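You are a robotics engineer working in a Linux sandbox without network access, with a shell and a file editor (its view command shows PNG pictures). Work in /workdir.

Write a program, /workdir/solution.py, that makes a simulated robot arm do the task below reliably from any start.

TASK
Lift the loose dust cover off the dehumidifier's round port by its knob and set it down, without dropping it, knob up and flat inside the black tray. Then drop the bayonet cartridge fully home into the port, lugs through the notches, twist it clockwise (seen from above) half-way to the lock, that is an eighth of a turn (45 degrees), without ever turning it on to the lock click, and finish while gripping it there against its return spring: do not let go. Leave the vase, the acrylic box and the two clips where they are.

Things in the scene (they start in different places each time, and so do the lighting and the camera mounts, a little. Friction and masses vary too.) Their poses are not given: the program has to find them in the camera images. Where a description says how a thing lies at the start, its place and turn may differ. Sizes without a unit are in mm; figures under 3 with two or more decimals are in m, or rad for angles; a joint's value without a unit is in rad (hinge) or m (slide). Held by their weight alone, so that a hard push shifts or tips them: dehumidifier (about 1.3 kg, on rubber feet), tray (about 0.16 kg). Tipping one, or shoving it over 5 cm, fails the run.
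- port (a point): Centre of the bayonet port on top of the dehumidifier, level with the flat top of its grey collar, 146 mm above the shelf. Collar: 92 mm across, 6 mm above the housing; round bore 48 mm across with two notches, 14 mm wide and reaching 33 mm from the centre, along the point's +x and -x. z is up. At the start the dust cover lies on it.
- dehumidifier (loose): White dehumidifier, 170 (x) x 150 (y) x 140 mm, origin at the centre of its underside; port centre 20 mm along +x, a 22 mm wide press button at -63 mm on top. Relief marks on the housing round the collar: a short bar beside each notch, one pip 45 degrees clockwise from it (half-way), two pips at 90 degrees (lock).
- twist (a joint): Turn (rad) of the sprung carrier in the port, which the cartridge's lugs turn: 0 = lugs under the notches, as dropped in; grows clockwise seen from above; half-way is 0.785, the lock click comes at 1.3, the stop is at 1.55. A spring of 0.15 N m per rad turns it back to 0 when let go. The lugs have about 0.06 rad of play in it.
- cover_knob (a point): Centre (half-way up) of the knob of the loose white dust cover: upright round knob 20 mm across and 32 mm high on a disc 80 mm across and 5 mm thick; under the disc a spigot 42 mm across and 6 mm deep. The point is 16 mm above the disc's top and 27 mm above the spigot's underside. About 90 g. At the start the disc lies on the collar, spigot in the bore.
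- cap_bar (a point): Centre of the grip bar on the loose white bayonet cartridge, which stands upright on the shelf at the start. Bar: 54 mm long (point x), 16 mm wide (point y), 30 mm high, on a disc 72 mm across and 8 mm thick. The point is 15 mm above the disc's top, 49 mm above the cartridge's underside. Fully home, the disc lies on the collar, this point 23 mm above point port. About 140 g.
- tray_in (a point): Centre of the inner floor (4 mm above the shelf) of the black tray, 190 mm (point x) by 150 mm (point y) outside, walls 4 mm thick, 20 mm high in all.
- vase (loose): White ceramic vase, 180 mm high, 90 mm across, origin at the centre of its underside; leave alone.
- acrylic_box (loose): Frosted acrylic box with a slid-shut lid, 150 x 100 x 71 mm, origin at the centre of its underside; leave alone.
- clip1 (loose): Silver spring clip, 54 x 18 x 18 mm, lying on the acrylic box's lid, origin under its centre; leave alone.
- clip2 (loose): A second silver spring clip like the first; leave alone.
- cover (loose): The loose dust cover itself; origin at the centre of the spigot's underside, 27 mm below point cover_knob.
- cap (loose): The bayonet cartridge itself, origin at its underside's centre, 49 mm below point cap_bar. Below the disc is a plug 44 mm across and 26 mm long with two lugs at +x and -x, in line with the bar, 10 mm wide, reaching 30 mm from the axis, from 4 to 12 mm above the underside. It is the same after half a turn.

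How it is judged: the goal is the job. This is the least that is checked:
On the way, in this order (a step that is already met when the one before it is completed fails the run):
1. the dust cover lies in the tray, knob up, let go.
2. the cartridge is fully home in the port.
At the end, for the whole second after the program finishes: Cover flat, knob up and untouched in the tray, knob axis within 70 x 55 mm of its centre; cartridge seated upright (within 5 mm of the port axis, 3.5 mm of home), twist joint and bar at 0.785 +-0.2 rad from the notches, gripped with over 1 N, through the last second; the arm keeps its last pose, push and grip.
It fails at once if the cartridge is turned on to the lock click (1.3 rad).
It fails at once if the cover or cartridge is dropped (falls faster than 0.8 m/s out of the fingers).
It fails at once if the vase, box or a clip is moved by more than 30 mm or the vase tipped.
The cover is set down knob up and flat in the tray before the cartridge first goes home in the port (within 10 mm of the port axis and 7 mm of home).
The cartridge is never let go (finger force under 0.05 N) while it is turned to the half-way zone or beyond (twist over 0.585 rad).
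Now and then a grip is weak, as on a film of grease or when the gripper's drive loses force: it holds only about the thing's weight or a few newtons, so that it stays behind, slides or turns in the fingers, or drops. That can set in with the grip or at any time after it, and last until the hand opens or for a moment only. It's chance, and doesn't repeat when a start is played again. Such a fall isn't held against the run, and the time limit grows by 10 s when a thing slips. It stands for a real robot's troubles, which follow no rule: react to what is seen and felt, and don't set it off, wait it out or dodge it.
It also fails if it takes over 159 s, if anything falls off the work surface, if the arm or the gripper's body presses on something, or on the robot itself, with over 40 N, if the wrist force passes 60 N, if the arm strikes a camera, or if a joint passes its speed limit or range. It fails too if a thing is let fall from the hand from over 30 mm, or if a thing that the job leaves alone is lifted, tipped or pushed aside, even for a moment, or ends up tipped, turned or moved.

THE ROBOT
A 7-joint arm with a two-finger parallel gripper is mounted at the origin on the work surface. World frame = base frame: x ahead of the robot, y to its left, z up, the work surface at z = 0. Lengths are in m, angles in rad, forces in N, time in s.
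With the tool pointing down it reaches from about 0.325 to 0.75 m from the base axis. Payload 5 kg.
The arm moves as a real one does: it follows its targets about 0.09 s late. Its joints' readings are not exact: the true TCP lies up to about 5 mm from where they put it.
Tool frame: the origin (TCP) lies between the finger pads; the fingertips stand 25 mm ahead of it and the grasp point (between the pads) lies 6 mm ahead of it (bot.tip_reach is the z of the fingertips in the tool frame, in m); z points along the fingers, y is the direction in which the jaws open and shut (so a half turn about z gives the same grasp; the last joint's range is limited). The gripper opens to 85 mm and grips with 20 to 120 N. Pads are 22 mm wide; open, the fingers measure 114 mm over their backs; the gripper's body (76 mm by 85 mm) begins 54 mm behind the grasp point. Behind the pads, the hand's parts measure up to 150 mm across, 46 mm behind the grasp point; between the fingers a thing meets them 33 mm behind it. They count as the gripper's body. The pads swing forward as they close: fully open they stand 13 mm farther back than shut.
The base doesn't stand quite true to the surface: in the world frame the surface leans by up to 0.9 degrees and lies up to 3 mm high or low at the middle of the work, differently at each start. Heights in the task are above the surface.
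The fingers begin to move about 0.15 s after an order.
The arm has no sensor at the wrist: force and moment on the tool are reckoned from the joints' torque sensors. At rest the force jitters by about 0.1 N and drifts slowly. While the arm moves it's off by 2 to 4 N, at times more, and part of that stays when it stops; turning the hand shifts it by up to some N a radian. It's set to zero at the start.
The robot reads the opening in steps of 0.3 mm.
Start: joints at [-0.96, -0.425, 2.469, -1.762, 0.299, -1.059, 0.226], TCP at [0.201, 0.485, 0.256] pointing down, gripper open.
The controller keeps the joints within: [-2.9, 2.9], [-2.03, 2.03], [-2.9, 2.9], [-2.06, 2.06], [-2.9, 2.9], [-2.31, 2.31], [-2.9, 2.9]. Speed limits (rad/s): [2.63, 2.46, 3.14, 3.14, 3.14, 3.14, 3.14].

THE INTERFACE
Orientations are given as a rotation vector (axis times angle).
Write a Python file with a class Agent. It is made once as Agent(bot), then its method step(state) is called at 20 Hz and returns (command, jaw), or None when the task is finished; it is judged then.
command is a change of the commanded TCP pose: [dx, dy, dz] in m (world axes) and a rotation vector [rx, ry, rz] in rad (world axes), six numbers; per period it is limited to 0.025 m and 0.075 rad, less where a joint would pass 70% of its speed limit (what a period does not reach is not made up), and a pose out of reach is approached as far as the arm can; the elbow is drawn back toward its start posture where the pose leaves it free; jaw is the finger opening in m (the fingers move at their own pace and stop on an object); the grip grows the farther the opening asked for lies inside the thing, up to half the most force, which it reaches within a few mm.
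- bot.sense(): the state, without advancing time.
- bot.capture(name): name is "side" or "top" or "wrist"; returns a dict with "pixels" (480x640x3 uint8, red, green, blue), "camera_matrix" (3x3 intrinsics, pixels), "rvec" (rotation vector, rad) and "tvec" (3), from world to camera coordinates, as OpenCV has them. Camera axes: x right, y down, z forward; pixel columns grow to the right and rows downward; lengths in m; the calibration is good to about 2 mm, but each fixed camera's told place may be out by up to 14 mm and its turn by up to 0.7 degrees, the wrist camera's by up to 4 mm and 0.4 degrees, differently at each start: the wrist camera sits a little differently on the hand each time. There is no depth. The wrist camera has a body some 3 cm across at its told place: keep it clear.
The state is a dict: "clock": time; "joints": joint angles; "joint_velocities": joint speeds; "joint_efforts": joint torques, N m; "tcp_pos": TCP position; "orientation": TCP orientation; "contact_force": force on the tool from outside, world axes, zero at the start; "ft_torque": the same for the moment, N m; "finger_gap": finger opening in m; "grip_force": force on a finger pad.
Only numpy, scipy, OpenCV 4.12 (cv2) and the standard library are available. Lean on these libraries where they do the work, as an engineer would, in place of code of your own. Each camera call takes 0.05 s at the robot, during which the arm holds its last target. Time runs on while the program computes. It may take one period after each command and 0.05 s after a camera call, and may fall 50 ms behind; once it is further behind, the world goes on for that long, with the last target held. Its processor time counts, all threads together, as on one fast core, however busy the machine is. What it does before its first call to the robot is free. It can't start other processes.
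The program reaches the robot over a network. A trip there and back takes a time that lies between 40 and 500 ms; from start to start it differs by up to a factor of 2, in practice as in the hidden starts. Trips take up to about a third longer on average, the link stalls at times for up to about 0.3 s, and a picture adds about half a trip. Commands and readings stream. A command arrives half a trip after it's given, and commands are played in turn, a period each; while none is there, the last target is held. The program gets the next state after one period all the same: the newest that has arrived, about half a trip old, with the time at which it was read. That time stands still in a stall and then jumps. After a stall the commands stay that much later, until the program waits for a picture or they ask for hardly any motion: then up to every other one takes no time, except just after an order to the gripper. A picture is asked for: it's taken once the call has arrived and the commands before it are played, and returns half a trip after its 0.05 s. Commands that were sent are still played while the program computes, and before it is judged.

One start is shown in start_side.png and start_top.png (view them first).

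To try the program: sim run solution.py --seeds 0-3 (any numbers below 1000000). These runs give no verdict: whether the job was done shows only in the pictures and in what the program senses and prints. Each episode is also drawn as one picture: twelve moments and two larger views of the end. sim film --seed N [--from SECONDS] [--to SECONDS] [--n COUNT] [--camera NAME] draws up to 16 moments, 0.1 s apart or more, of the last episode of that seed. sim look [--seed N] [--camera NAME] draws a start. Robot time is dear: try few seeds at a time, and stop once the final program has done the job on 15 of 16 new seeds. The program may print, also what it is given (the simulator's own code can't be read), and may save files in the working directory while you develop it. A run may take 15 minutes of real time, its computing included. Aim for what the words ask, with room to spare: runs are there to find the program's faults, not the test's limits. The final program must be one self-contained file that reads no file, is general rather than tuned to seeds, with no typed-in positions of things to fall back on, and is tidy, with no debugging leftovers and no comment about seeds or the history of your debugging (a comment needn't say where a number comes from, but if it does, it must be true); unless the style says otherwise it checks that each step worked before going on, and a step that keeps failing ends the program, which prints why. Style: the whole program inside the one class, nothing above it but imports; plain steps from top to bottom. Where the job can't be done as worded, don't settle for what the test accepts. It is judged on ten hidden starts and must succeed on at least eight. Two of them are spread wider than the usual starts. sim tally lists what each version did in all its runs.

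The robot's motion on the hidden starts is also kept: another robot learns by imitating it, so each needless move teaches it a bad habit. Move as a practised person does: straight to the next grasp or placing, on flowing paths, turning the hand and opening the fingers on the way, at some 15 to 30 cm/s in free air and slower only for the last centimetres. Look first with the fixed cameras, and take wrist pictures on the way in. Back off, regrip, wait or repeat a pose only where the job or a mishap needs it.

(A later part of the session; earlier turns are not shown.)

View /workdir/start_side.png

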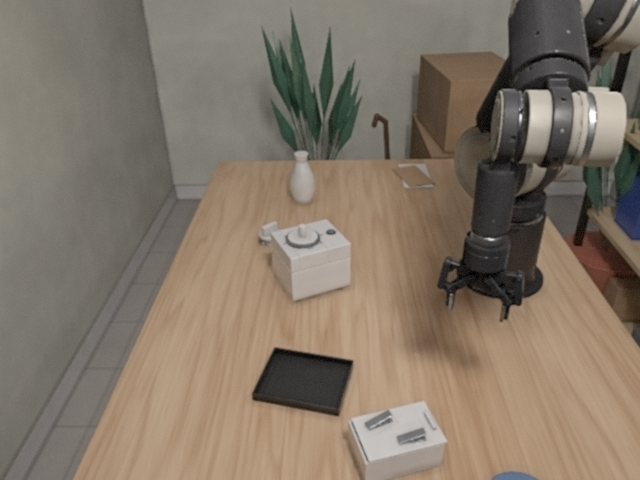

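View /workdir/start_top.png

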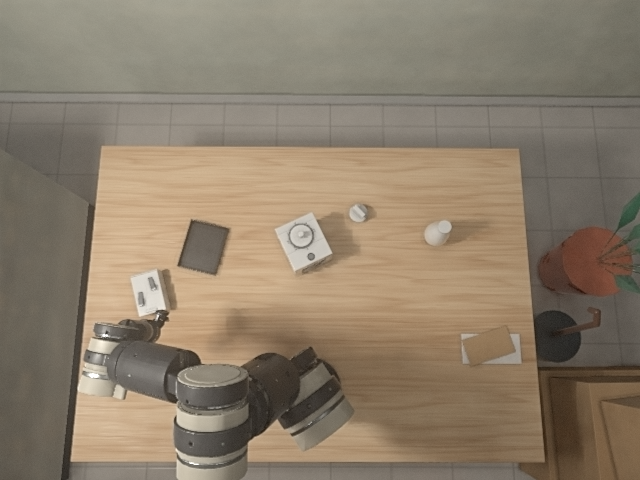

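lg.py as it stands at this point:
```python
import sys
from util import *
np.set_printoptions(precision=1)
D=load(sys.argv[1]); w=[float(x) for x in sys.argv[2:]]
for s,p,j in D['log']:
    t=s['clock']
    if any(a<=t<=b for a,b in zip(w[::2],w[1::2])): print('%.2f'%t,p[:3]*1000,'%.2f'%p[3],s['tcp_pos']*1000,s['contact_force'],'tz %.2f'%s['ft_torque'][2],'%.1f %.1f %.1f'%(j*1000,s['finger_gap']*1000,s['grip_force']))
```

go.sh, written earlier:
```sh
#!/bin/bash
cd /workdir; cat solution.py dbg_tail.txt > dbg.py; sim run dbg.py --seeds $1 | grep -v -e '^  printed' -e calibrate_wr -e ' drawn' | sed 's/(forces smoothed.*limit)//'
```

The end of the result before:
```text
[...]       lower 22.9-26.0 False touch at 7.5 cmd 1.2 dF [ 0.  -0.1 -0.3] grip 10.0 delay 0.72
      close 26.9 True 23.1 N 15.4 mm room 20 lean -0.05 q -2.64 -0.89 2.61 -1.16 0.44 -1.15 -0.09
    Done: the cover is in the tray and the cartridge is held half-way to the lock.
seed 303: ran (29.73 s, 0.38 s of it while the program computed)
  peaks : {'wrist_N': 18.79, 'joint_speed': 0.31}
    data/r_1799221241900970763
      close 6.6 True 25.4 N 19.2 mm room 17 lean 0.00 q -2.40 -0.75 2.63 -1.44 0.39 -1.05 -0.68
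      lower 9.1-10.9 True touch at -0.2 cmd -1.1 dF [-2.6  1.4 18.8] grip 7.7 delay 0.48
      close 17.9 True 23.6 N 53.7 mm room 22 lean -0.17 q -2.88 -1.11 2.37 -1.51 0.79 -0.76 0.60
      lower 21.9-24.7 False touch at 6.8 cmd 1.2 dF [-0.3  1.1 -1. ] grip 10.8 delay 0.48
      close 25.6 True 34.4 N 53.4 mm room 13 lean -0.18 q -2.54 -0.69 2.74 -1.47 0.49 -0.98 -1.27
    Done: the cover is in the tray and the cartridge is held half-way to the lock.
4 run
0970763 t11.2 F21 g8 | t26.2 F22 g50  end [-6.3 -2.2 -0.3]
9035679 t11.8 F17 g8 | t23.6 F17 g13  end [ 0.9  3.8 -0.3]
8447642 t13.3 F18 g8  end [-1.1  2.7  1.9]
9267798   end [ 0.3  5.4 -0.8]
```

```bash
cd /workdir && sim run solution.py --seeds 400-407
```

```text
seed 400: stopped at 13.17 s: the force at the wrist passed 60 N (13.17 s, 0.26 s of it while the program computed)
  peaks (forces smoothed over 0.04 s; joint_speed as a share of its limit): {'wrist_N': 62.02, 'joint_speed': 0.35}
seed 401: ran (32.09 s, 0.33 s of it while the program computed)
  peaks (forces smoothed over 0.04 s; joint_speed as a share of its limit): {'wrist_N': 20.64, 'joint_speed': 0.47}
  printed:
    12.2 s: the cover was not felt to settle flat on the tray's floor
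    Done: the cover is in the tray and the cartridge is held half-way to the lock.
seed 402: ran (30.94 s, 0.28 s of it while the program computed)
  peaks (forces smoothed over 0.04 s; joint_speed as a share of its limit): {'wrist_N': 26.19, 'joint_speed': 0.41}
  printed:
    11.6 s: the cover was not felt to settle flat on the tray's floor
    Done: the cover is in the tray and the cartridge is held half-way to the lock.
seed 403: ran (27.99 s, 0.12 s of it while the program computed)
  peaks (forces smoothed over 0.04 s; joint_speed as a share of its limit): {'wrist_N': 15.14, 'joint_speed': 0.32}
  printed:
    Done: the cover is in the tray and the cartridge is held half-way to the lock.
seed 404: ran (31.44 s, 0.11 s of it while the program computed)
  peaks (forces smoothed over 0.04 s; joint_speed as a share of its limit): {'wrist_N': 15.42, 'joint_speed': 0.32}
  printed:
    Done: the cover is in the tray and the cartridge is held half-way to the lock.
seed 405: ran (30.84 s, 0.17 s of it while the program computed)
  peaks (forces smoothed over 0.04 s; joint_speed as a share of its limit): {'wrist_N': 17.55, 'joint_speed': 0.31}
  printed:
    Done: the cover is in the tray and the cartridge is held half-way to the lock.
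seed 406: ran (105.86 s, 0.07 s of it while the program computed)
  peaks (forces smoothed over 0.04 s; joint_speed as a share of its limit): {'wrist_N': 46.83, 'joint_speed': 0.31}
  printed:
    32.4 s: the cartridge caught on the way into the port
    50.3 s: the cartridge caught on the way into the port
    68.3 s: the cartridge caught on the way into the port
    86.2 s: the cartridge caught on the way into the port
    104.0 s: the cartridge caught on the way into the port
    Stopped: seat_cartridge failed 5 times; the last time, the cartridge caught on the way into the port
seed 407: ran (33.93 s, 0.14 s of it while the program computed)
  peaks (forces smoothed over 0.04 s; joint_speed as a share of its limit): {'wrist_N': 17.75, 'joint_speed': 0.31}
  printed:
    29.3 s: the grip gave way against the spring
    Done: the cover is in the tray and the cartridge is held half-way to the lock.
seed 400 drawn, picture: /workdir/pics/film_63_400.png
seed 401 drawn, picture: /workdir/pics/film_63_401.png
seed 402 drawn, picture: /workdir/pics/film_63_402.png
seed 403 drawn, picture: /workdir/pics/film_63_403.png
seed 404 drawn, picture: /workdir/pics/film_63_404.png
seed 405 drawn, picture: /workdir/pics/film_63_405.png
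seed 406 drawn, picture: /workdir/pics/film_63_406.png
seed 407 drawn, picture: /workdir/pics/film_63_407.png
8 run
```

View /workdir/pics/film_63_400.png

View /workdir/pics/film_63_406.png

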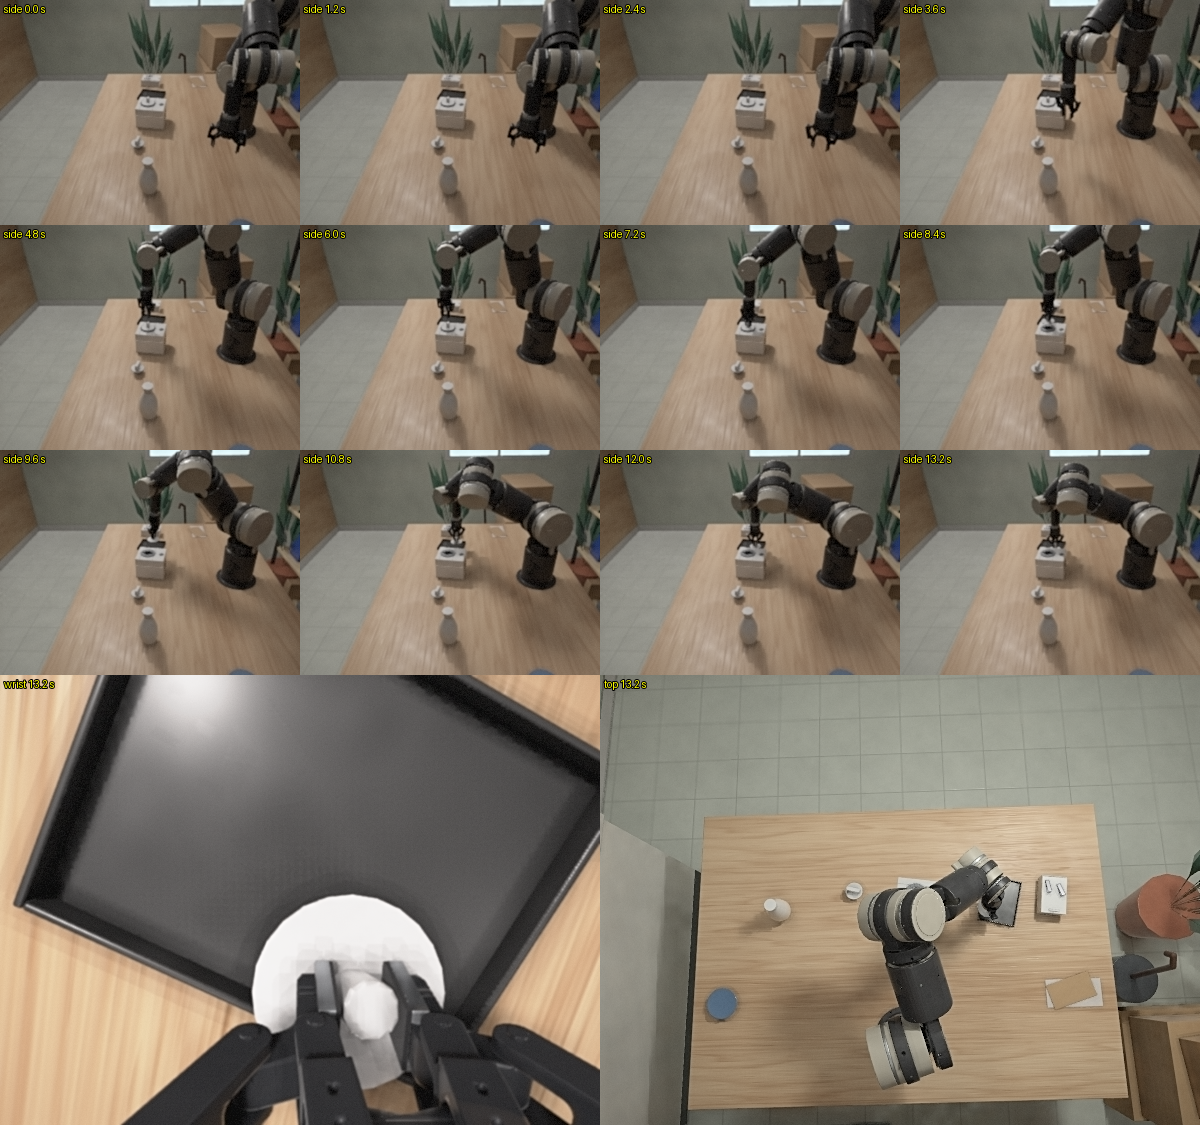

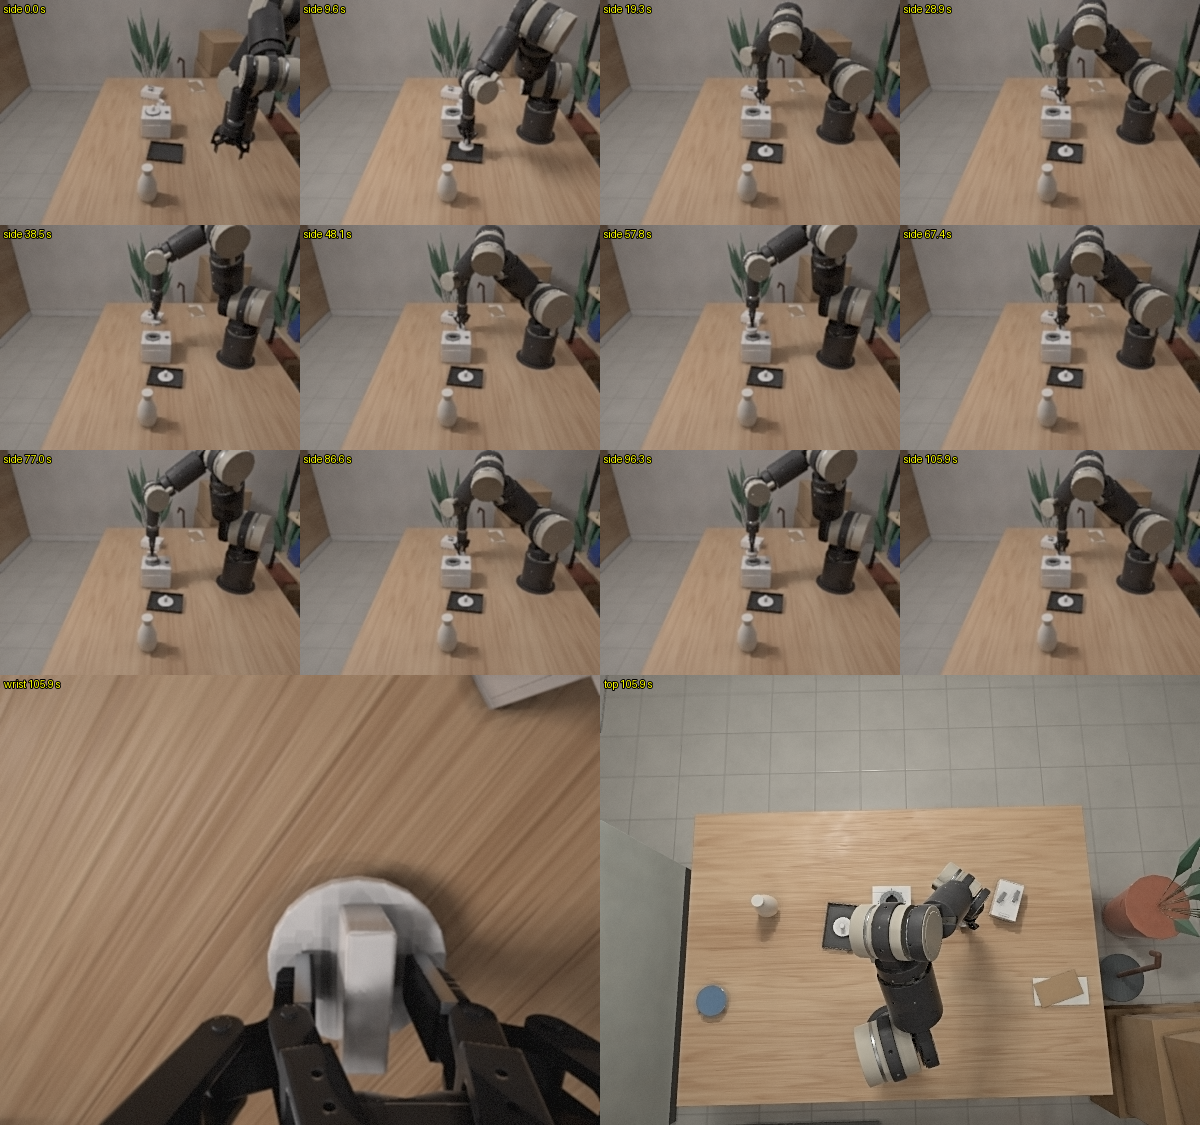

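```bash
cd /workdir && ./go.sh 400-402; cat > exp_tail.txt <<'E'
Agent.TRIES=1
E
cat solution.py dbg_tail.txt exp_tail.txt > exp.py; sim run exp.py --seeds 406; cat show.py util.py
```

```text
seed 400: stopped at 13.32 s: the force at the wrist passed 60 N (13.32 s, 0.35 s of it while the program computed)
  peaks : {'wrist_N': 60.26, 'joint_speed': 0.35}
    data/r_1799221655272982317
      5.4 fit_housing [ 539.4  -61.   147.8 -147.2] d [ 0.4  1.   1.8 27.4] q 0.91 err [-0.3 -2.1 -1.1 -1.4  1.7 -3.2]
      5.4 locate [538.8 -61.6 152.8   0. ] d [-0.6 -0.6 -3.   0. ] q 0.95 err [-0.3 -2.1 -1.1 -1.4  1.7 -3.2]
      close 7.4 True 20.3 N 19.2 mm room 15 lean -0.10 q -2.39 -0.52 2.58 -1.83 0.44 -0.83 -0.86
      11.1 fit_tray [ 515.5 -390.3    4.1 1341.6] d [  0.1   0.7  -1.7 -14.6] q 0.42 err [-1.3 -1.1 -1.6 -0.7  3.  -1.5]
      11.1 fit_held [  1.3  -0.  -33.2   0. ] d [ 0.8 -0.   1.5  0. ] q 0.99 err [-1.3 -1.1 -1.6 -0.7  3.  -1.5]
      lower 11.1-12.9 True touch at 6.6 cmd 0.2 dF [ -3.8 -10.1  41.9] grip 38.6 delay 0.60
seed 401: ran (32.03 s, 0.3 s of it while the program computed)
  peaks : {'wrist_N': 19.19, 'joint_speed': 0.47}
    data/r_1799221655242403190
      4.9 fit_housing [489.3 -54.8 144.6 429.4] d [ 0.3 -1.8 -1.4 -6.9] q 0.96 err [-0.2 -2.  -0.7 -1.5  1.1 -3.4]
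      4.9 locate [489.  -55.6 148.6   0. ] d [-0.3 -0.8 -0.9  0. ] q 1.00 err [-0.2 -2.  -0.7 -1.5  1.1 -3.4]
      close 6.8 True 25.8 N 19.2 mm room 15 lean 0.00 q -2.24 -0.47 2.52 -1.96 0.37 -0.82 -0.75
      9.9 fit_tray [588.1 364.7   2.2 210.2] d [-0.2 -0.4 -0.3 -4.3] q 0.71 err [-0.8 -1.  -3.3 -4.2  2.2  0.7]
      9.9 fit_held [ -0.2   0.2 -32.8   0. ] d [0.8 0.2 1.8 0. ] q 0.88 err [-0.8 -1.  -3.3 -4.2  2.2  0.7]
      lower 9.9-11.5 True touch at 5.5 cmd 0.4 dF [-2.3  2.9 17.7] grip 8.5 delay 0.54
    12.1 s: the cover was not felt to settle flat on the tray's floor
      13.9 locate [588.3 366.   20.7   0. ] d [ 0.2  3.3 11.1  0. ] q 1.00 err [ 0.4 -0.1  1.4  2.9 -1.2 -0.5]
      13.9 fit_tray [585.9 364.2   9.4 210.9] d [-2.2  2.4  7.2  0.6] q 1.00 err [ 0.4 -0.1  1.4  2.9 -1.2 -0.5]
      18.2 locate [ 353.1 -373.6   26.6    0. ] d [ 0.9 -0.7 -5.9  0. ] q 0.87 err [-0.7 -1.  -0.7 -0.9  2.  -1.8]
      18.2 locate [ 353.1 -373.6   26.6 1559. ] d [ 0.   0.   0.  23.1] q 0.49 err [-0.7 -1.  -0.7 -0.9  2.  -1.8]
      close 20.4 True 21.1 N 15.7 mm room 59 lean 0.12 q -2.90 -0.90 2.43 -1.99 0.90 -0.54 -2.61
      23.6 fit_housing [490.2 -54.2 145.5 432.7] d [0.9 0.6 0.9 3.3] q 0.97 err [-0.2 -1.3 -1.6 -5.3  2.8 -0.5]
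      23.6 fit_held [ -3.1  -0.2 -32.8   0. ] d [-0.2 -0.2 -1.   0. ] q 0.91 err [-0.2 -1.3 -1.6 -5.3  2.8 -0.5]
      lower 23.6-27.0 False touch at 6.4 cmd 1.2 dF [-0.2 -0.7  1.1] grip 10.0 delay 0.54
      close 27.9 True 31.5 N 15.4 mm room 16 lean 0.12 q -2.22 -0.65 2.40 -1.80 0.47 -1.02 -0.46
      30.5 fit_housing [489.9 -54.1 146.5 428.9] d [-0.3  0.2  1.  -3.8] q 0.91 err [-0.1 -0.5 -0.7 -2.2  0.9  0.2]
    Done: the cover is in the tray and the cartridge is held half-way to the lock.
seed 402: ran (30.85 s, 0.3 s of it while the program computed)
  peaks : {'wrist_N': 26.11, 'joint_speed': 0.41}
    data/r_1799221655253853830
      5.0 fit_housing [ 463.6  -77.9  147.6 -227.2] d [-0.4  2.1  1.6 17.1] q 0.91 err [-0.2 -1.7 -0.4 -0.9  0.6 -3.4]
      5.0 locate [463.  -77.9 152.3   0. ] d [-0.6  0.  -0.3  0. ] q 0.92 err [-0.2 -1.7 -0.4 -0.9  0.6 -3.4]
      close 6.9 True 20.2 N 19.2 mm room 15 lean 0.03 q -2.20 -0.47 2.41 -2.01 0.42 -0.85 -0.16
      9.5 fit_tray [ 573.9 -337.8    5.6  126. ] d [-0.8  1.   0.   6. ] q 0.69 err [-3.7 -1.8 -6.6 -2.8 12.3 -1.9]
      9.5 fit_held [  0.1  -0.1 -33.1   0. ] d [ 0.5 -0.1  1.6  0. ] q 0.89 err [-3.7 -1.8 -6.6 -2.8 12.3 -1.9]
      lower 9.5-11.0 True touch at 5.4 cmd 0.4 dF [ 3.4  7.8 21.3] grip 9.7 delay 0.51
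    11.6 s: the cover was not felt to settle flat on the tray's floor
      13.4 locate [ 572.8 -319.9   23.9    0. ] d [ 3.2  2.  11.3  0. ] q 1.00 err [ 0.6 -0.3  1.5  0.6 -3.5 -0.2]
      13.4 fit_tray [ 574.2 -338.7   13.8  122.7] d [ 0.4  2.2  8.2 -3.4] q 0.90 err [ 0.6 -0.3  1.5  0.6 -3.5 -0.2]
      17.5 locate [423.5 342.2  29.    0. ] d [ 0.8 -1.9 -6.6  0. ] q 0.92 err [ 0.   0.3 -0.8 -1.1 -0.9  1. ]
      17.5 locate [ 423.5  342.2   29.  1726.7] d [ 0.   0.   0.  16.2] q 0.73 err [ 0.   0.3 -0.8 -1.1 -0.9  1. ]
      close 19.6 True 31.8 N 15.4 mm room 56 lean 0.03 q -1.64 -0.83 2.67 -1.78 0.54 -0.68 -1.00
      23.3 fit_housing [ 463.8  -77.5  146.3 -232.3] d [ 0.1  0.4 -1.3 -5.1] q 0.76 err [ 0.1 -1.2 -0.4 -1.3 -0.2 -1.1]
      23.3 fit_held [ -1.7  -0.4 -32.6   0. ] d [-0.3 -0.4 -0.8  0. ] q 0.91 err [ 0.1 -1.2 -0.4 -1.3 -0.2 -1.1]
      lower 23.3-26.4 False touch at 6.9 cmd 1.2 dF [ 0.5 -0.5 -0.5] grip 10.1 delay 0.51
      close 27.2 True 26.8 N 15.4 mm room 17 lean 0.03 q -2.14 -0.69 2.13 -1.95 0.74 -0.96 -0.15
      29.4 fit_housing [ 463.8  -77.   149.4 -222.8] d [0.  0.5 3.1 9.5] q 0.63 err [-0.2 -0.4  0.1  0.7  0.5 -1.4]
    Done: the cover is in the tray and the cartridge is held half-way to the lock.
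3 run
seed 406: ran (34.48 s, 0.14 s of it while the program computed)
  peaks (forces smoothed over 0.04 s; joint_speed as a share of its limit): {'wrist_N': 41.33, 'joint_speed': 0.31}
  printed:
    data/r_1799221771109302736
      1.5 calibrate_wrist_camera [ 2.  -1.6 -0.9  0.7] d [1.  0.4 0.1 0.7] q 0.97 err [ 0.   0.   0.   0.5  0.2 -0. ]
      5.1 fit_housing [509.   -7.3 148.6  -9. ] d [ 0.   0.7  2.6 -9. ] q 0.99 err [-0.2 -1.7 -0.6 -1.5  1.1 -3.2]
      5.1 locate [509.1  -7.3 154.2   0. ] d [0.1 0.1 0.6 0. ] q 1.00 err [-0.2 -1.7 -0.6 -1.5  1.1 -3.2]
      close 7.1 True 25.0 N 18.8 mm room 17 lean 0.00 q -2.18 -0.50 2.53 -1.89 0.37 -0.86 -0.66
      9.7 fit_tray [ 436.1  199.9    9.5 -126.4] d [-1.   0.2  2.9  8.1] q 1.00 err [-0.3 -0.7 -1.2 -2.9  0.7  0.4]
      9.7 fit_held [ -0.7  -0.1 -34.2   0. ] d [ 0.3 -0.1  2.4  0. ] q 0.96 err [-0.3 -0.7 -1.2 -2.9  0.7  0.4]
      lower 9.7-11.7 True touch at 0.3 cmd -1.3 dF [-3.1 -0.2 15.9] grip 8.0 delay 0.63
      16.5 locate [ 451.9 -296.6   33.3    0. ] d [-1.2 -0.3 -3.4  0. ] q 0.91 err [-0.9 -1.6 -0.6 -1.3  1.  -2.5]
      16.5 locate [ 451.9 -296.6   33.3 2098.1] d [ 0.   0.   0.  38.7] q 0.46 err [-0.9 -1.6 -0.6 -1.3  1.  -2.5]
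      close 18.7 True 21.0 N 15.7 mm room 57 lean 0.00 q -2.83 -0.91 2.48 -1.79 0.81 -0.74 0.25
      21.7 fit_housing [512.4  -7.1 148.2 -11.1] d [ 3.4  0.3 -0.4 -2.1] q 0.77 err [ 0.1  0.6 -0.2  0.2 -0.3  1.2]
      21.7 fit_held [  0.3  -0.4 -35.4   0. ] d [-0.7 -0.4 -0.6  0. ] q 0.82 err [ 0.1  0.6 -0.2  0.2 -0.3  1.2]
      lower 21.7-23.5 True touch at 22.4 cmd 15.8 dF [-6.  -0.6 26.2] grip 13.7 delay 0.63
      make_up 24.2 [ 0.3  0.4 33.4 -0.1 -1.   1.8]
      lower 27.8-32.0 False touch at -4.3 cmd -6.0 dF [-0.3  0.5  4.7] grip 15.6 delay 0.63
    32.7 s: the cartridge caught on the way into the port
    Stopped: seat_cartridge failed 1 times; the last time, the cartridge caught on the way into the port
seed 406 drawn, picture: /workdir/pics/film_67_406.png
1 run
import sys
from util import *
from solution import Agent
a=Agent.__new__(Agent); O=[]
for name in sys.argv[2:]:
    D=load(name)
    for n,r,st in D['shots'][1:]:
        v=a.view_of(r); im=(255*(r['pixels'][...,::-1]/255)**.8).astype('uint8').copy(); who=[]
        for w,t,rot,eye,E,g,p,q in D['fits']:
            if abs(t-st['clock'])<.3:
                v.rot,v.eye=rot,eye; who.append(w)
                for x in a.project(v,a.placed(E[:,:3],p)): cv2.circle(im,tuple(np.int32(np.round(x*16))),10,(0,255,0),-1,cv2.LINE_AA,4)
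        cv2.putText(im,'%s %.1f'%(name,st['clock']),(5,20),0,.6,(0,0,255),2)
        if sys.argv[1]=='all' or set(sys.argv[1].split(','))&set(who): O.append(im)
cv2.imwrite('m.png',grid(O,3))
import cv2,numpy as np,pickle,glob,time
np.set_printoptions(precision=2,suppress=True,linewidth=200)
def draw(a,v,box,z=3):
    x0,y0,w,h=box
    im=cv2.resize((255*(v['rgb'][y0:y0+h,x0:x0+w,::-1]/255)**.8).astype('uint8'),None,fx=z,fy=z,interpolation=cv2.INTER_CUBIC)
    for f,r,e in a.dbg:
        for p,q in zip(f,r): cv2.circle(im,tuple(np.int32(np.round((p-[x0,y0]+.5)*z-.5))),1,(0,255,0) if abs(q)<1 else (0,0,255),-1)
    a.dbg.clear(); return im
def grid(O,n):
    O=O+[O[0]*0]*(-len(O)%n)
    return np.vstack([np.hstack(O[i:i+n]) for i in range(0,len(O),n)])
def calib(a,s):
    v=a.view_of(s); hand=s['pose']
    g=s['state']['finger_gap']/2; t=-0.012
    E=np.vstack([a.line([.011,g,t],[-.011,g,t],-1),a.line([-.011,g,t],[-.011,g,t+.028],-1),a.line([-.011,-g,t],[.011,-g,t],-1),a.line([-.011,-g,t+.028],[-.011,-g,t],-1)])
    E[:,3:6]*=-1
    p,q=a.fit(v,E,hand,(20,8,3,2)); a.dbg.clear()
    return a.turned(p[:3]-hand[:3],-hand[3])
def load(name):
    f=glob.glob('data/r_*%s*.pkl'%name)[0]; D={'shots':[],'log':[],'fits':[]}
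    with open(f,'rb') as h:
        while True:
            try: d=pickle.load(h)
            except Exception: break
            for k in D: D[k]+=d[k]
    return D
```

```bash
cd /workdir && python3 show.py fit_tray,fit_held 272982317 242403190 253853830 109302736; python3 lg.py 109302736 21.5 24.5; python3 lg.py 272982317 11 13.4
```

View /workdir/m.png

```text
21.77 [509.1  -7.3 239.5] -0.01 [509.   -7.9 241.6] [ 0.8 -0.4 -2.1] tz -0.17 14.2 15.1 44.5
21.82 [509.3  -7.3 237.7] -0.01 [509.   -7.9 241.6] [ 1.  -0.3 -2.1] tz -0.22 14.2 15.1 44.5
21.87 [509.7  -7.2 235.2] -0.01 [509.   -7.8 241.6] [ 1.  -0.2 -2.1] tz -0.24 14.2 15.1 44.5
21.91 [510.1  -7.1 232.5] -0.01 [509.   -7.8 241.6] [ 1.  -0.2 -2.1] tz -0.22 15.8 15.1 44.5
21.97 [510.6  -7.  230.3] -0.01 [509.   -7.8 241.6] [ 1.2 -0.1 -2.1] tz -0.27 15.8 15.1 44.5
22.02 [511.1  -6.9 228.3] -0.01 [509.   -7.8 241.6] [ 1.2 -0.1 -2.1] tz -0.27 15.8 15.1 44.5
22.07 [511.5  -6.8 226.5] -0.01 [509.   -7.8 241.6] [ 1.1 -0.1 -2. ] tz -0.26 15.8 15.1 44.5
22.12 [511.8  -6.8 225. ] -0.01 [509.1  -7.8 241.6] [ 1.  -0.4 -1.8] tz -0.20 15.8 15.1 44.5
22.17 [512.1  -6.7 223.6] -0.01 [509.1  -7.7 241.6] [ 1.  -0.4 -1.8] tz -0.21 15.8 15.1 44.5
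22.22 [512.1  -6.7 222.5] -0.01 [509.1  -7.7 241.6] [ 0.9 -0.5 -1.9] tz -0.19 15.8 15.1 44.5
22.27 [512.1  -6.7 221.4] -0.01 [509.1  -7.7 241.6] [ 0.9 -0.6 -1.8] tz -0.20 15.8 15.1 44.5
22.32 [512.1  -6.7 220.5] -0.01 [509.3  -7.4 241.5] [ 0.7 -1.3 -1.4] tz -0.17 15.8 15.1 44.5
22.37 [512.1  -6.7 219.7] -0.01 [510.   -6.7 241.1] [ 1.1 -1.9 -1. ] tz -0.16 15.8 15.1 44.5
22.42 [512.1  -6.7 219.1] -0.01 [510.5  -6.1 240.1] [-0.  -2.3  0.4] tz 0.12 15.8 15.1 44.5
22.47 [512.1  -6.7 218.4] -0.01 [510.7  -5.5 238.2] [-0.8 -1.9 -0.4] tz 0.28 15.8 15.1 44.5
22.52 [512.1  -6.7 217.7] -0.01 [510.7  -5.4 235.7] [-0.8 -1.4 -1.7] tz 0.23 15.8 15.1 44.5
22.56 [512.1  -6.7 217.1] -0.01 [510.7  -5.6 233.4] [-0.6 -1.6 -2.4] tz 0.18 15.8 15.1 44.5
22.62 [512.1  -6.7 216.4] -0.01 [511.   -6.4 230.3] [ 0.3 -1.6 -3.3] tz 0.01 15.8 15.7 11.3
22.67 [512.1  -6.7 215.7] -0.01 [511.2  -7.  227.8] [ 0.5 -2.5 -3.6] tz 0.01 15.8 15.7 9.8
22.72 [512.1  -6.7 215.1] -0.01 [511.5  -7.5 225.7] [ 0.2 -2.8 -2.1] tz 0.09 15.8 15.7 9.8
22.77 [512.1  -6.7 214.4] -0.01 [511.7  -7.8 224. ] [-0.1 -2.5 -2.4] tz 0.12 15.8 15.7 9.8
22.82 [512.1  -6.7 213.7] -0.01 [511.9  -7.8 222.7] [-0.5 -2.1 -3.1] tz 0.20 15.8 15.7 9.8
22.87 [512.1  -6.7 213.1] -0.01 [512.1  -7.6 221.7] [ 0.1 -1.9 -3. ] tz 0.06 15.8 15.7 9.8
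22.91 [512.1  -6.7 212.4] -0.01 [512.1  -7.4 221.1] [ 0.6 -2.  -2.6] tz -0.07 15.8 15.7 9.8
22.97 [512.1  -6.7 211.7] -0.01 [512.2  -6.9 220.3] [ 0.4 -2.1 -2.6] tz -0.01 15.8 15.7 9.8
23.02 [512.1  -6.7 211.1] -0.01 [512.2  -6.7 219.8] [ 0.6 -1.4 -2.9] tz -0.08 15.8 15.7 9.8
23.07 [512.1  -6.7 210.4] -0.01 [512.3  -6.4 219.3] [ 0.4 -1.2 -3.3] tz -0.05 15.8 15.7 9.8
23.12 [512.1  -6.7 209.8] -0.01 [512.3  -6.3 218.8] [ 0.6 -1.4 -3.5] tz -0.06 15.8 15.7 9.8
23.17 [512.1  -6.7 209.2] -0.01 [512.4  -6.2 218.2] [ 0.7 -1.5 -3.2] tz -0.10 15.8 15.7 9.8
23.22 [512.1  -6.7 208.5] -0.01 [512.4  -6.3 217.5] [ 0.5 -1.9 -2.9] tz -0.03 15.8 15.7 9.8
23.27 [512.1  -6.7 207.9] -0.01 [512.3  -6.4 216.8] [ 0.2 -1.1 -2.3] tz 0.01 15.8 15.7 9.8
23.32 [512.1  -6.7 207.2] -0.01 [512.3  -6.5 216. ] [ 0.5 -1.3 -2.4] tz -0.07 15.8 15.7 9.8
23.37 [512.1  -6.7 206.5] -0.01 [512.3  -6.6 215.2] [ 1.3 -1.4 -1.7] tz -0.25 15.8 15.7 9.8
23.42 [512.1  -6.7 207.3] -0.01 [512.2  -6.7 214.5] [-1.7 -1.9 17.1] tz -0.31 15.8 15.7 12.2
23.47 [512.1  -6.7 207.6] -0.01 [512.2  -6.9 214. ] [-5.2 -0.9 24. ] tz -0.27 15.8 15.7 13.7
23.52 [512.1  -6.7 208.3] -0.01 [512.2  -6.9 213.4] [-5.  -0.8 25. ] tz -0.44 15.8 15.7 14.0
23.57 [512.1  -6.7 209.8] -0.01 [512.2  -6.9 212.8] [-5.2 -0.6 26.3] tz -0.44 15.8 15.7 14.4
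23.62 [512.1  -6.7 212.4] -0.01 [512.2  -6.9 212.2] [-5.6 -0.7 26.8] tz -0.43 15.8 15.7 14.6
23.67 [512.1  -6.7 216. ] -0.01 [512.2  -6.9 211.6] [-6.3 -1.2 27.7] tz -0.30 15.8 15.7 14.9
23.72 [512.1  -6.7 220.3] -0.01 [512.2  -6.9 211. ] [-7.  -1.3 28.9] tz -0.14 15.8 15.7 15.2
23.77 [512.1  -6.7 225.2] -0.01 [512.2  -6.9 210.3] [-7.6 -1.7 29.6] tz -0.07 15.8 15.7 15.5
23.82 [512.1  -6.7 229.9] -0.01 [512.2  -6.9 209.7] [-7.6 -1.3 30. ] tz -0.08 15.8 15.7 15.8
23.87 [512.1  -6.7 234. ] -0.01 [512.2  -6.9 209.1] [-7.5 -1.8 30.3] tz -0.14 15.8 15.7 16.1
23.92 [512.1  -6.7 237.3] -0.01 [512.2  -6.9 208.5] [-8.  -1.9 30.7] tz -0.03 15.8 15.7 16.3
23.97 [512.1  -6.7 239.5] -0.01 [512.2  -6.9 207.8] [-8.8 -1.2 35.3] tz -0.07 15.8 15.7 19.1
24.02 [512.1  -6.7 240.8] -0.01 [512.1  -7.  207.5] [-9.3 -0.8 42.5] tz -0.02 15.8 15.7 24.6
24.07 [512.1  -6.7 241.3] -0.01 [512.1  -7.  207.5] [-8.6 -0.7 38.4] tz 0.02 15.8 15.7 23.8
24.12 [512.1  -6.7 241.4] -0.01 [512.1  -7.  207.6] [-7.2 -0.1 27.9] tz 0.06 15.8 15.7 21.5
24.17 [512.1  -6.7 241.4] -0.01 [511.9  -7.1 208. ] [-0.6  0.7  6.3] tz 0.07 14.2 15.7 17.7
24.22 [512.1  -6.7 241.4] -0.01 [511.5  -7.4 209.1] [ 1.  -1.9 -2.9] tz -0.14 14.2 15.7 14.2
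24.27 [512.1  -6.7 241.4] -0.01 [511.   -7.9 211.3] [-0.1 -1.7 -2.2] tz 0.04 14.2 15.7 14.2
24.32 [512.1  -6.7 241.4] -0.01 [510.9  -8.3 214.9] [ 1.8 -2.4 -2.7] tz -0.36 14.2 15.7 14.2
24.37 [512.1  -6.7 241.4] -0.01 [511.3  -8.3 219.7] [ 0.6 -1.8 -3. ] tz -0.08 14.2 15.7 14.2
24.42 [512.1  -6.7 241.4] -0.01 [511.7  -7.9 225.1] [ 2.3 -1.9 -3.1] tz -0.45 14.2 15.7 14.2
24.47 [512.1  -6.7 241.4] -0.01 [512.2  -7.1 230.6] [ 1.4 -1.3 -3.1] tz -0.25 14.2 15.7 14.2
11.12 [ 493.8 -371.5   98.6] -1.35 [ 494.6 -370.9  101.8] [-4.9  1.3 -1.6] tz 0.15 18.2 18.8 30.9
11.18 [ 494.6 -370.3   96.7] -1.35 [ 494.2 -371.2  101.4] [-4.   0.9 -1.3] tz 0.12 18.2 18.8 30.9
11.22 [ 495.8 -368.5   94.2] -1.35 [ 494.  -371.3  101.1] [-3.9  0.9 -1.7] tz 0.12 18.2 18.8 30.9
11.28 [ 497.3 -366.3   91.1] -1.35 [ 493.8 -371.5  100.9] [-3.8  0.3 -2. ] tz 0.18 18.2 18.8 30.9
11.32 [ 499.  -363.8   87.4] -1.35 [ 493.6 -371.6  100.8] [-4.   0.3 -1.9] tz 0.18 18.2 18.8 30.9
11.38 [ 500.7 -361.3   83. ] -1.35 [ 493.6 -371.7  100.8] [-4.   0.4 -1.8] tz 0.18 18.2 18.8 30.9
11.43 [ 502.2 -359.    78.8] -1.35 [ 493.5 -371.7  100.8] [-4.   0.3 -1.8] tz 0.18 18.2 18.8 30.9
11.47 [ 503.5 -357.2   75.1] -1.35 [ 493.5 -371.7  100.8] [-4.1  0.3 -1.8] tz 0.18 18.2 18.8 30.9
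11.53 [ 504.2 -356.1   71.8] -1.35 [ 493.5 -371.8  100.8] [-4.1  0.3 -1.7] tz 0.18 18.2 18.8 30.9
11.57 [ 504.5 -355.7   69. ] -1.35 [ 493.5 -371.8  100.8] [-4.1  0.3 -1.7] tz 0.18 18.2 18.8 30.9
11.62 [ 504.5 -355.7   66.5] -1.35 [ 493.5 -371.7  100.8] [-4.1  0.  -1.6] tz 0.20 19.7 18.8 30.9
11.68 [ 504.5 -355.7   64.4] -1.35 [ 493.6 -371.5  100.6] [-3.9  0.6 -1.6] tz 0.13 19.7 18.8 30.9
11.72 [ 504.5 -355.7   62.5] -1.35 [ 493.9 -371.2  100. ] [-5.1  0.6 -2.1] tz 0.19 19.7 18.8 30.9
11.78 [ 504.5 -355.7   60.8] -1.35 [ 494.6 -370.9   98.7] [-4.5 -0.4 -2.9] tz 0.22 19.7 18.8 30.9
11.82 [ 504.5 -355.7   59.4] -1.35 [ 495.6 -370.1   96.8] [-4.8 -0.4 -2.4] tz 0.23 19.7 18.8 30.9
11.88 [ 504.5 -355.7   58.1] -1.35 [ 496.8 -368.5   94. ] [-4.4 -0.1 -2.1] tz 0.18 19.7 18.8 30.9
11.93 [ 504.5 -355.7   57. ] -1.35 [ 498.3 -366.1   90.4] [-4.8  0.3 -1.3] tz 0.20 19.7 18.8 30.9
11.97 [ 504.5 -355.7   56. ] -1.35 [ 500.  -363.2   86. ] [-4.1  0.9 -1.2] tz 0.15 19.7 18.8 30.9
12.03 [ 504.5 -355.7   55.2] -1.35 [ 501.7 -360.1   81.2] [-4.3  0.2 -1.9] tz 0.23 19.7 18.8 30.9
12.07 [ 504.5 -355.7   54.4] -1.35 [ 503.  -357.3   76.4] [-4.4 -0.4 -1.2] tz 0.30 19.7 18.8 30.9
12.12 [ 504.5 -355.7   53.8] -1.35 [ 503.9 -355.3   72.2] [-4.6  1.1 -1.6] tz 0.18 19.7 18.8 30.9
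12.18 [ 504.5 -355.7   53.2] -1.35 [ 504.3 -354.2   68.2] [-5.6  0.5 -1. ] tz 0.25 19.7 18.8 30.9
12.22 [ 504.5 -355.7   52.7] -1.35 [ 504.4 -354.1   66.2] [-5.7 -0.6 -2.2] tz 0.34 19.7 18.8 30.9
12.28 [ 504.5 -355.7   52.2] -1.35 [ 504.5 -354.2   64.2] [-5.3 -0.2 -1.8] tz 0.31 19.7 19.2 19.3
12.32 [ 504.5 -355.7   51.6] -1.35 [ 504.6 -354.6   62.7] [-6.4  0.8 -1.3] tz 0.27 19.7 19.8 6.8
12.38 [ 504.5 -355.7   51.1] -1.35 [ 504.6 -355.1   61.6] [-8.   0.6  4. ] tz 0.24 19.7 19.8 8.1
12.43 [ 504.5 -355.7   50.6] -1.35 [ 504.6 -355.8   60.6] [-9.2 -1.9 11.4] tz 0.35 19.7 19.8 11.7
12.47 [ 504.5 -355.7   50.1] -1.35 [ 504.6 -356.3   60. ] [-10.   -3.2  12.8] tz 0.37 19.7 19.8 13.9
12.53 [ 504.5 -355.7   49.6] -1.35 [ 504.6 -356.8   59.2] [-8.3 -4.  15.4] tz 0.27 19.7 19.8 16.8
12.58 [ 504.5 -355.7   49.1] -1.35 [ 504.7 -357.2   58.2] [-8.8 -5.7 24.4] tz 0.36 19.7 19.8 21.6
12.63 [ 504.5 -355.7   48.6] -1.35 [ 504.7 -357.4   57.5] [-8.6 -7.2 28. ] tz 0.37 19.7 19.8 25.4
12.68 [ 504.5 -355.7   48. ] -1.35 [ 504.6 -357.6   56.9] [-5.3 -6.6 20.4] tz 0.21 19.7 19.8 26.5
12.72 [ 504.5 -355.7   47.9] -1.35 [ 504.7 -357.7   56.2] [-7.7 -8.9 31.2] tz 0.25 19.7 19.8 30.7
12.78 [ 504.5 -355.7   47.7] -1.35 [ 504.6 -357.8   55.6] [-7.1 -9.8 32.3] tz 0.20 19.7 19.8 34.0
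12.83 [ 504.5 -355.7   48.5] -1.35 [ 504.6 -358.    55.2] [-7.  -8.8 37.2] tz 0.21 19.7 19.8 36.6
12.88 [ 504.5 -355.7   48.5] -1.35 [ 504.5 -358.2   54.9] [-8.5 -9.1 40.4] tz 0.25 40.0 19.8 38.6
12.93 [ 504.5 -355.7   48.5] -1.35 [ 504.5 -358.4   54.6] [-9.7 -8.9 43.2] tz 0.26 40.0 19.8 40.4
12.97 [ 504.5 -355.7   48.5] -1.35 [ 504.5 -358.5   54.3] [ -5.3 -10.3  25.7] tz -0.02 40.0 19.8 36.8
13.03 [ 504.5 -355.7   48.5] -1.35 [ 504.7 -358.3   53.7] [ -9.3 -11.6  42.8] tz -0.10 40.0 19.8 40.5
```

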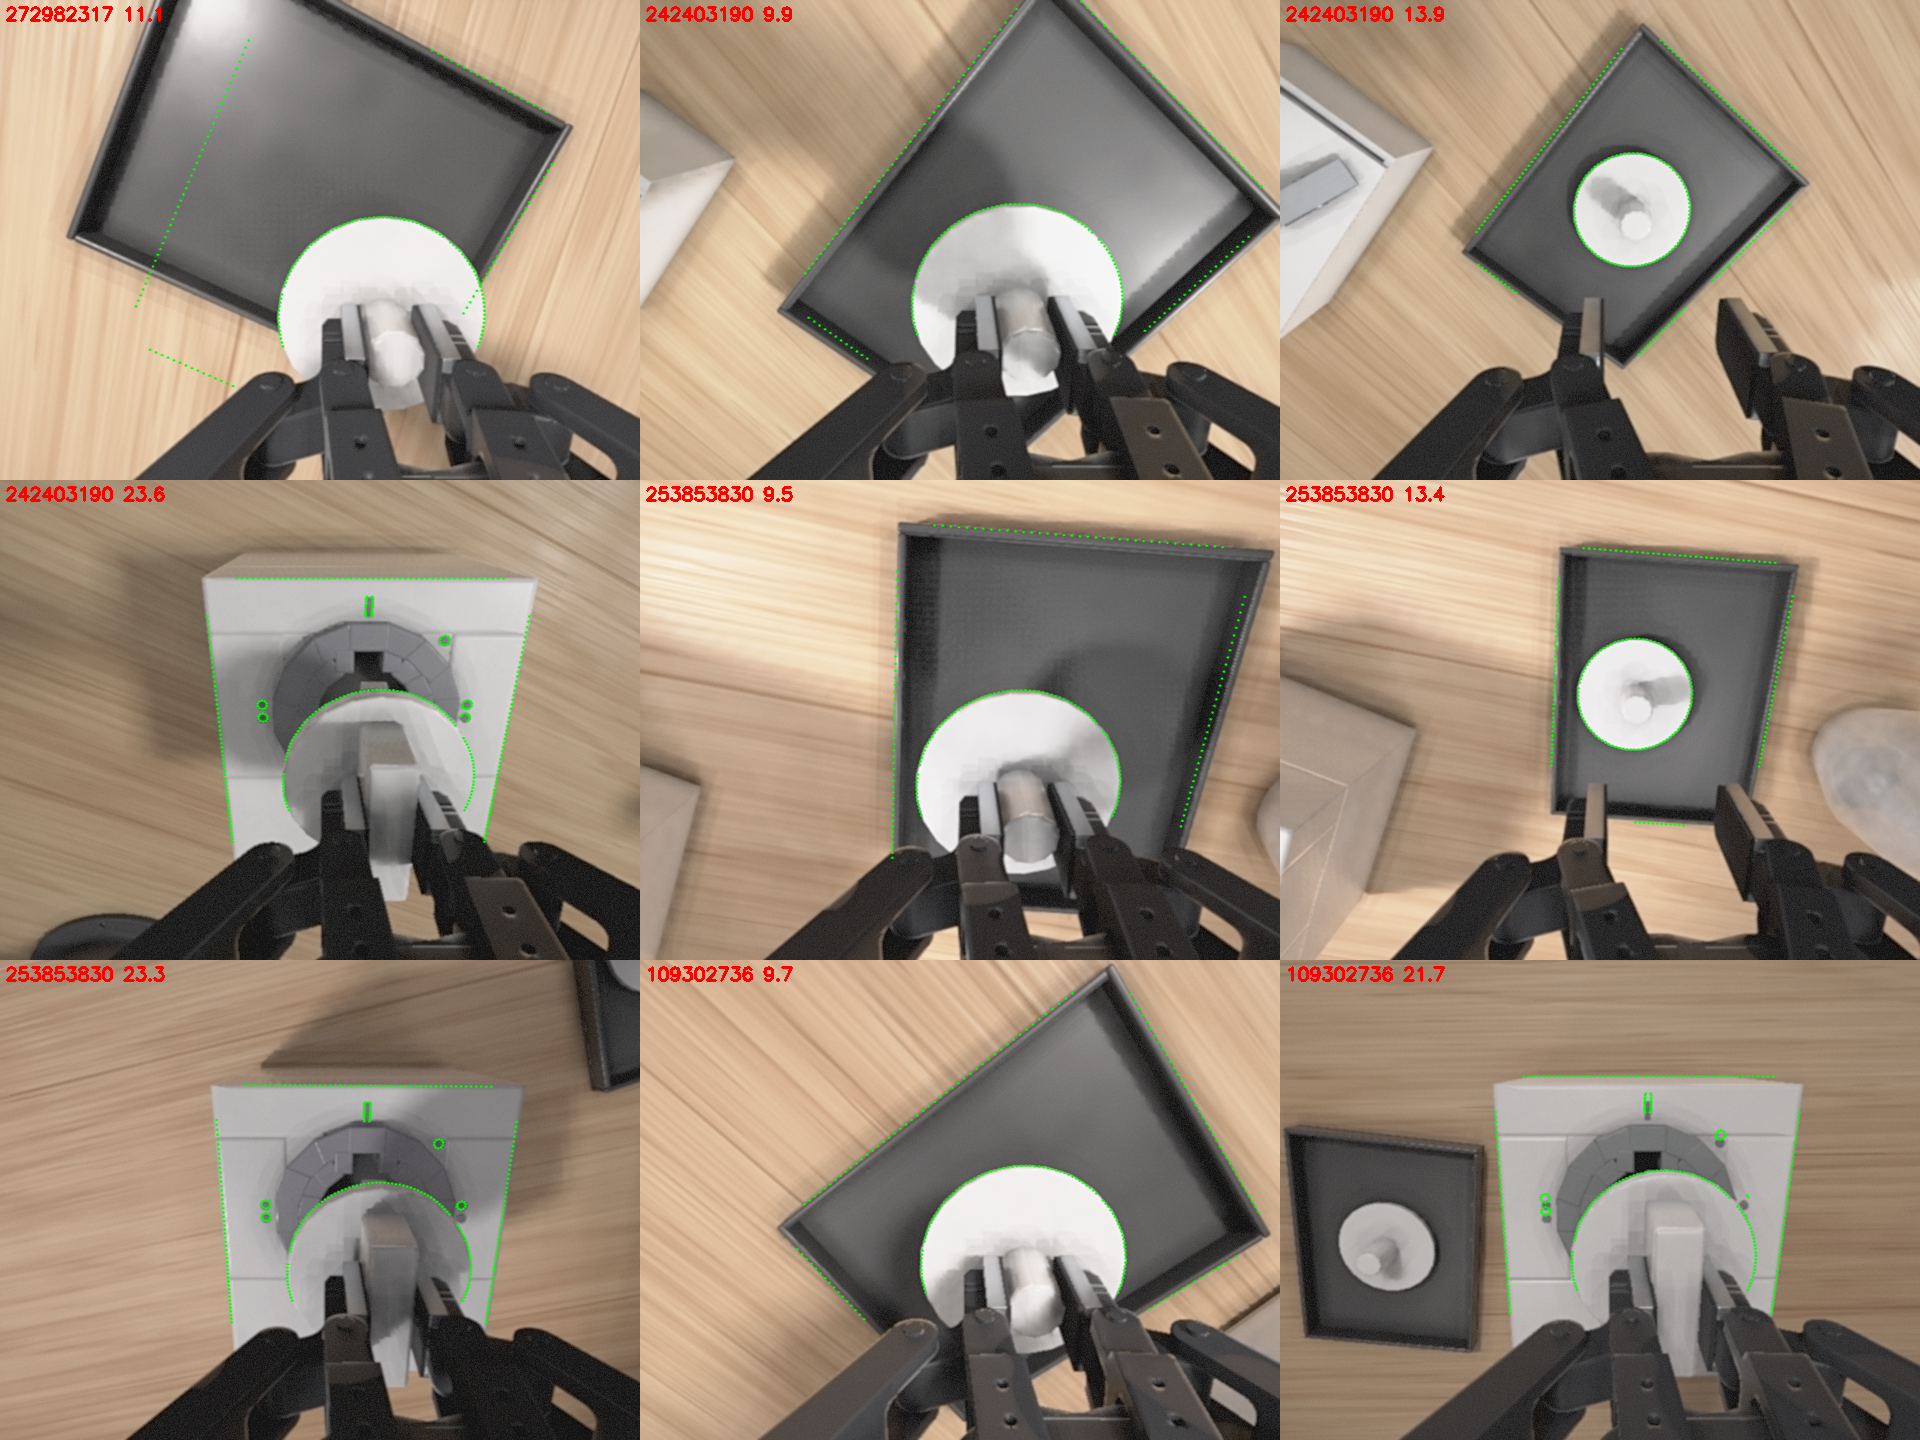

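```bash
cd /workdir && ls; ls data | wc -l; ls data | grep -v '^r_' | head; ls pics | grep -c look; python3 - <<'E'
from util import *
D=load('272982317'); im=D['shots'][0][1]['pixels'][...,::-1]
cv2.imwrite('m.png',cv2.resize(im[150:330,250:560],None,fx=4,fy=4,interpolation=cv2.INTER_CUBIC))
E
```

View /workdir/m.png

```text
base.py
ctl.py
data
dbg.py
dbg_tail.txt
dist.py
exp.py
exp_tail.txt
go.sh
kin.py
lg.py
lj.py
m.png
m2.png
m3.png
mk.sh
o.txt
p1.txt
p2.txt
p3.txt
pics
pk.py
probe.py
reach.py
reach2.py
show.py
solution.py
start_side.png
start_top.png
t_bar.py
t_h.py
t_top.py
t_top2.py
t_tray.py
t_w.py
t_w2.py
t_w3.py
util.py
57
T.pkl
a_1799216876832880956.pkl
a_1799216876857888158.pkl
a_1799216877739462633.pkl
a_1799216880027260995.pkl
a_1799216906453526098.pkl
a_1799216907404278544.pkl
b_1799217242326768707.pkl
b_1799217410810088642.pkl
p_1799216384943719453.pkl
155
```

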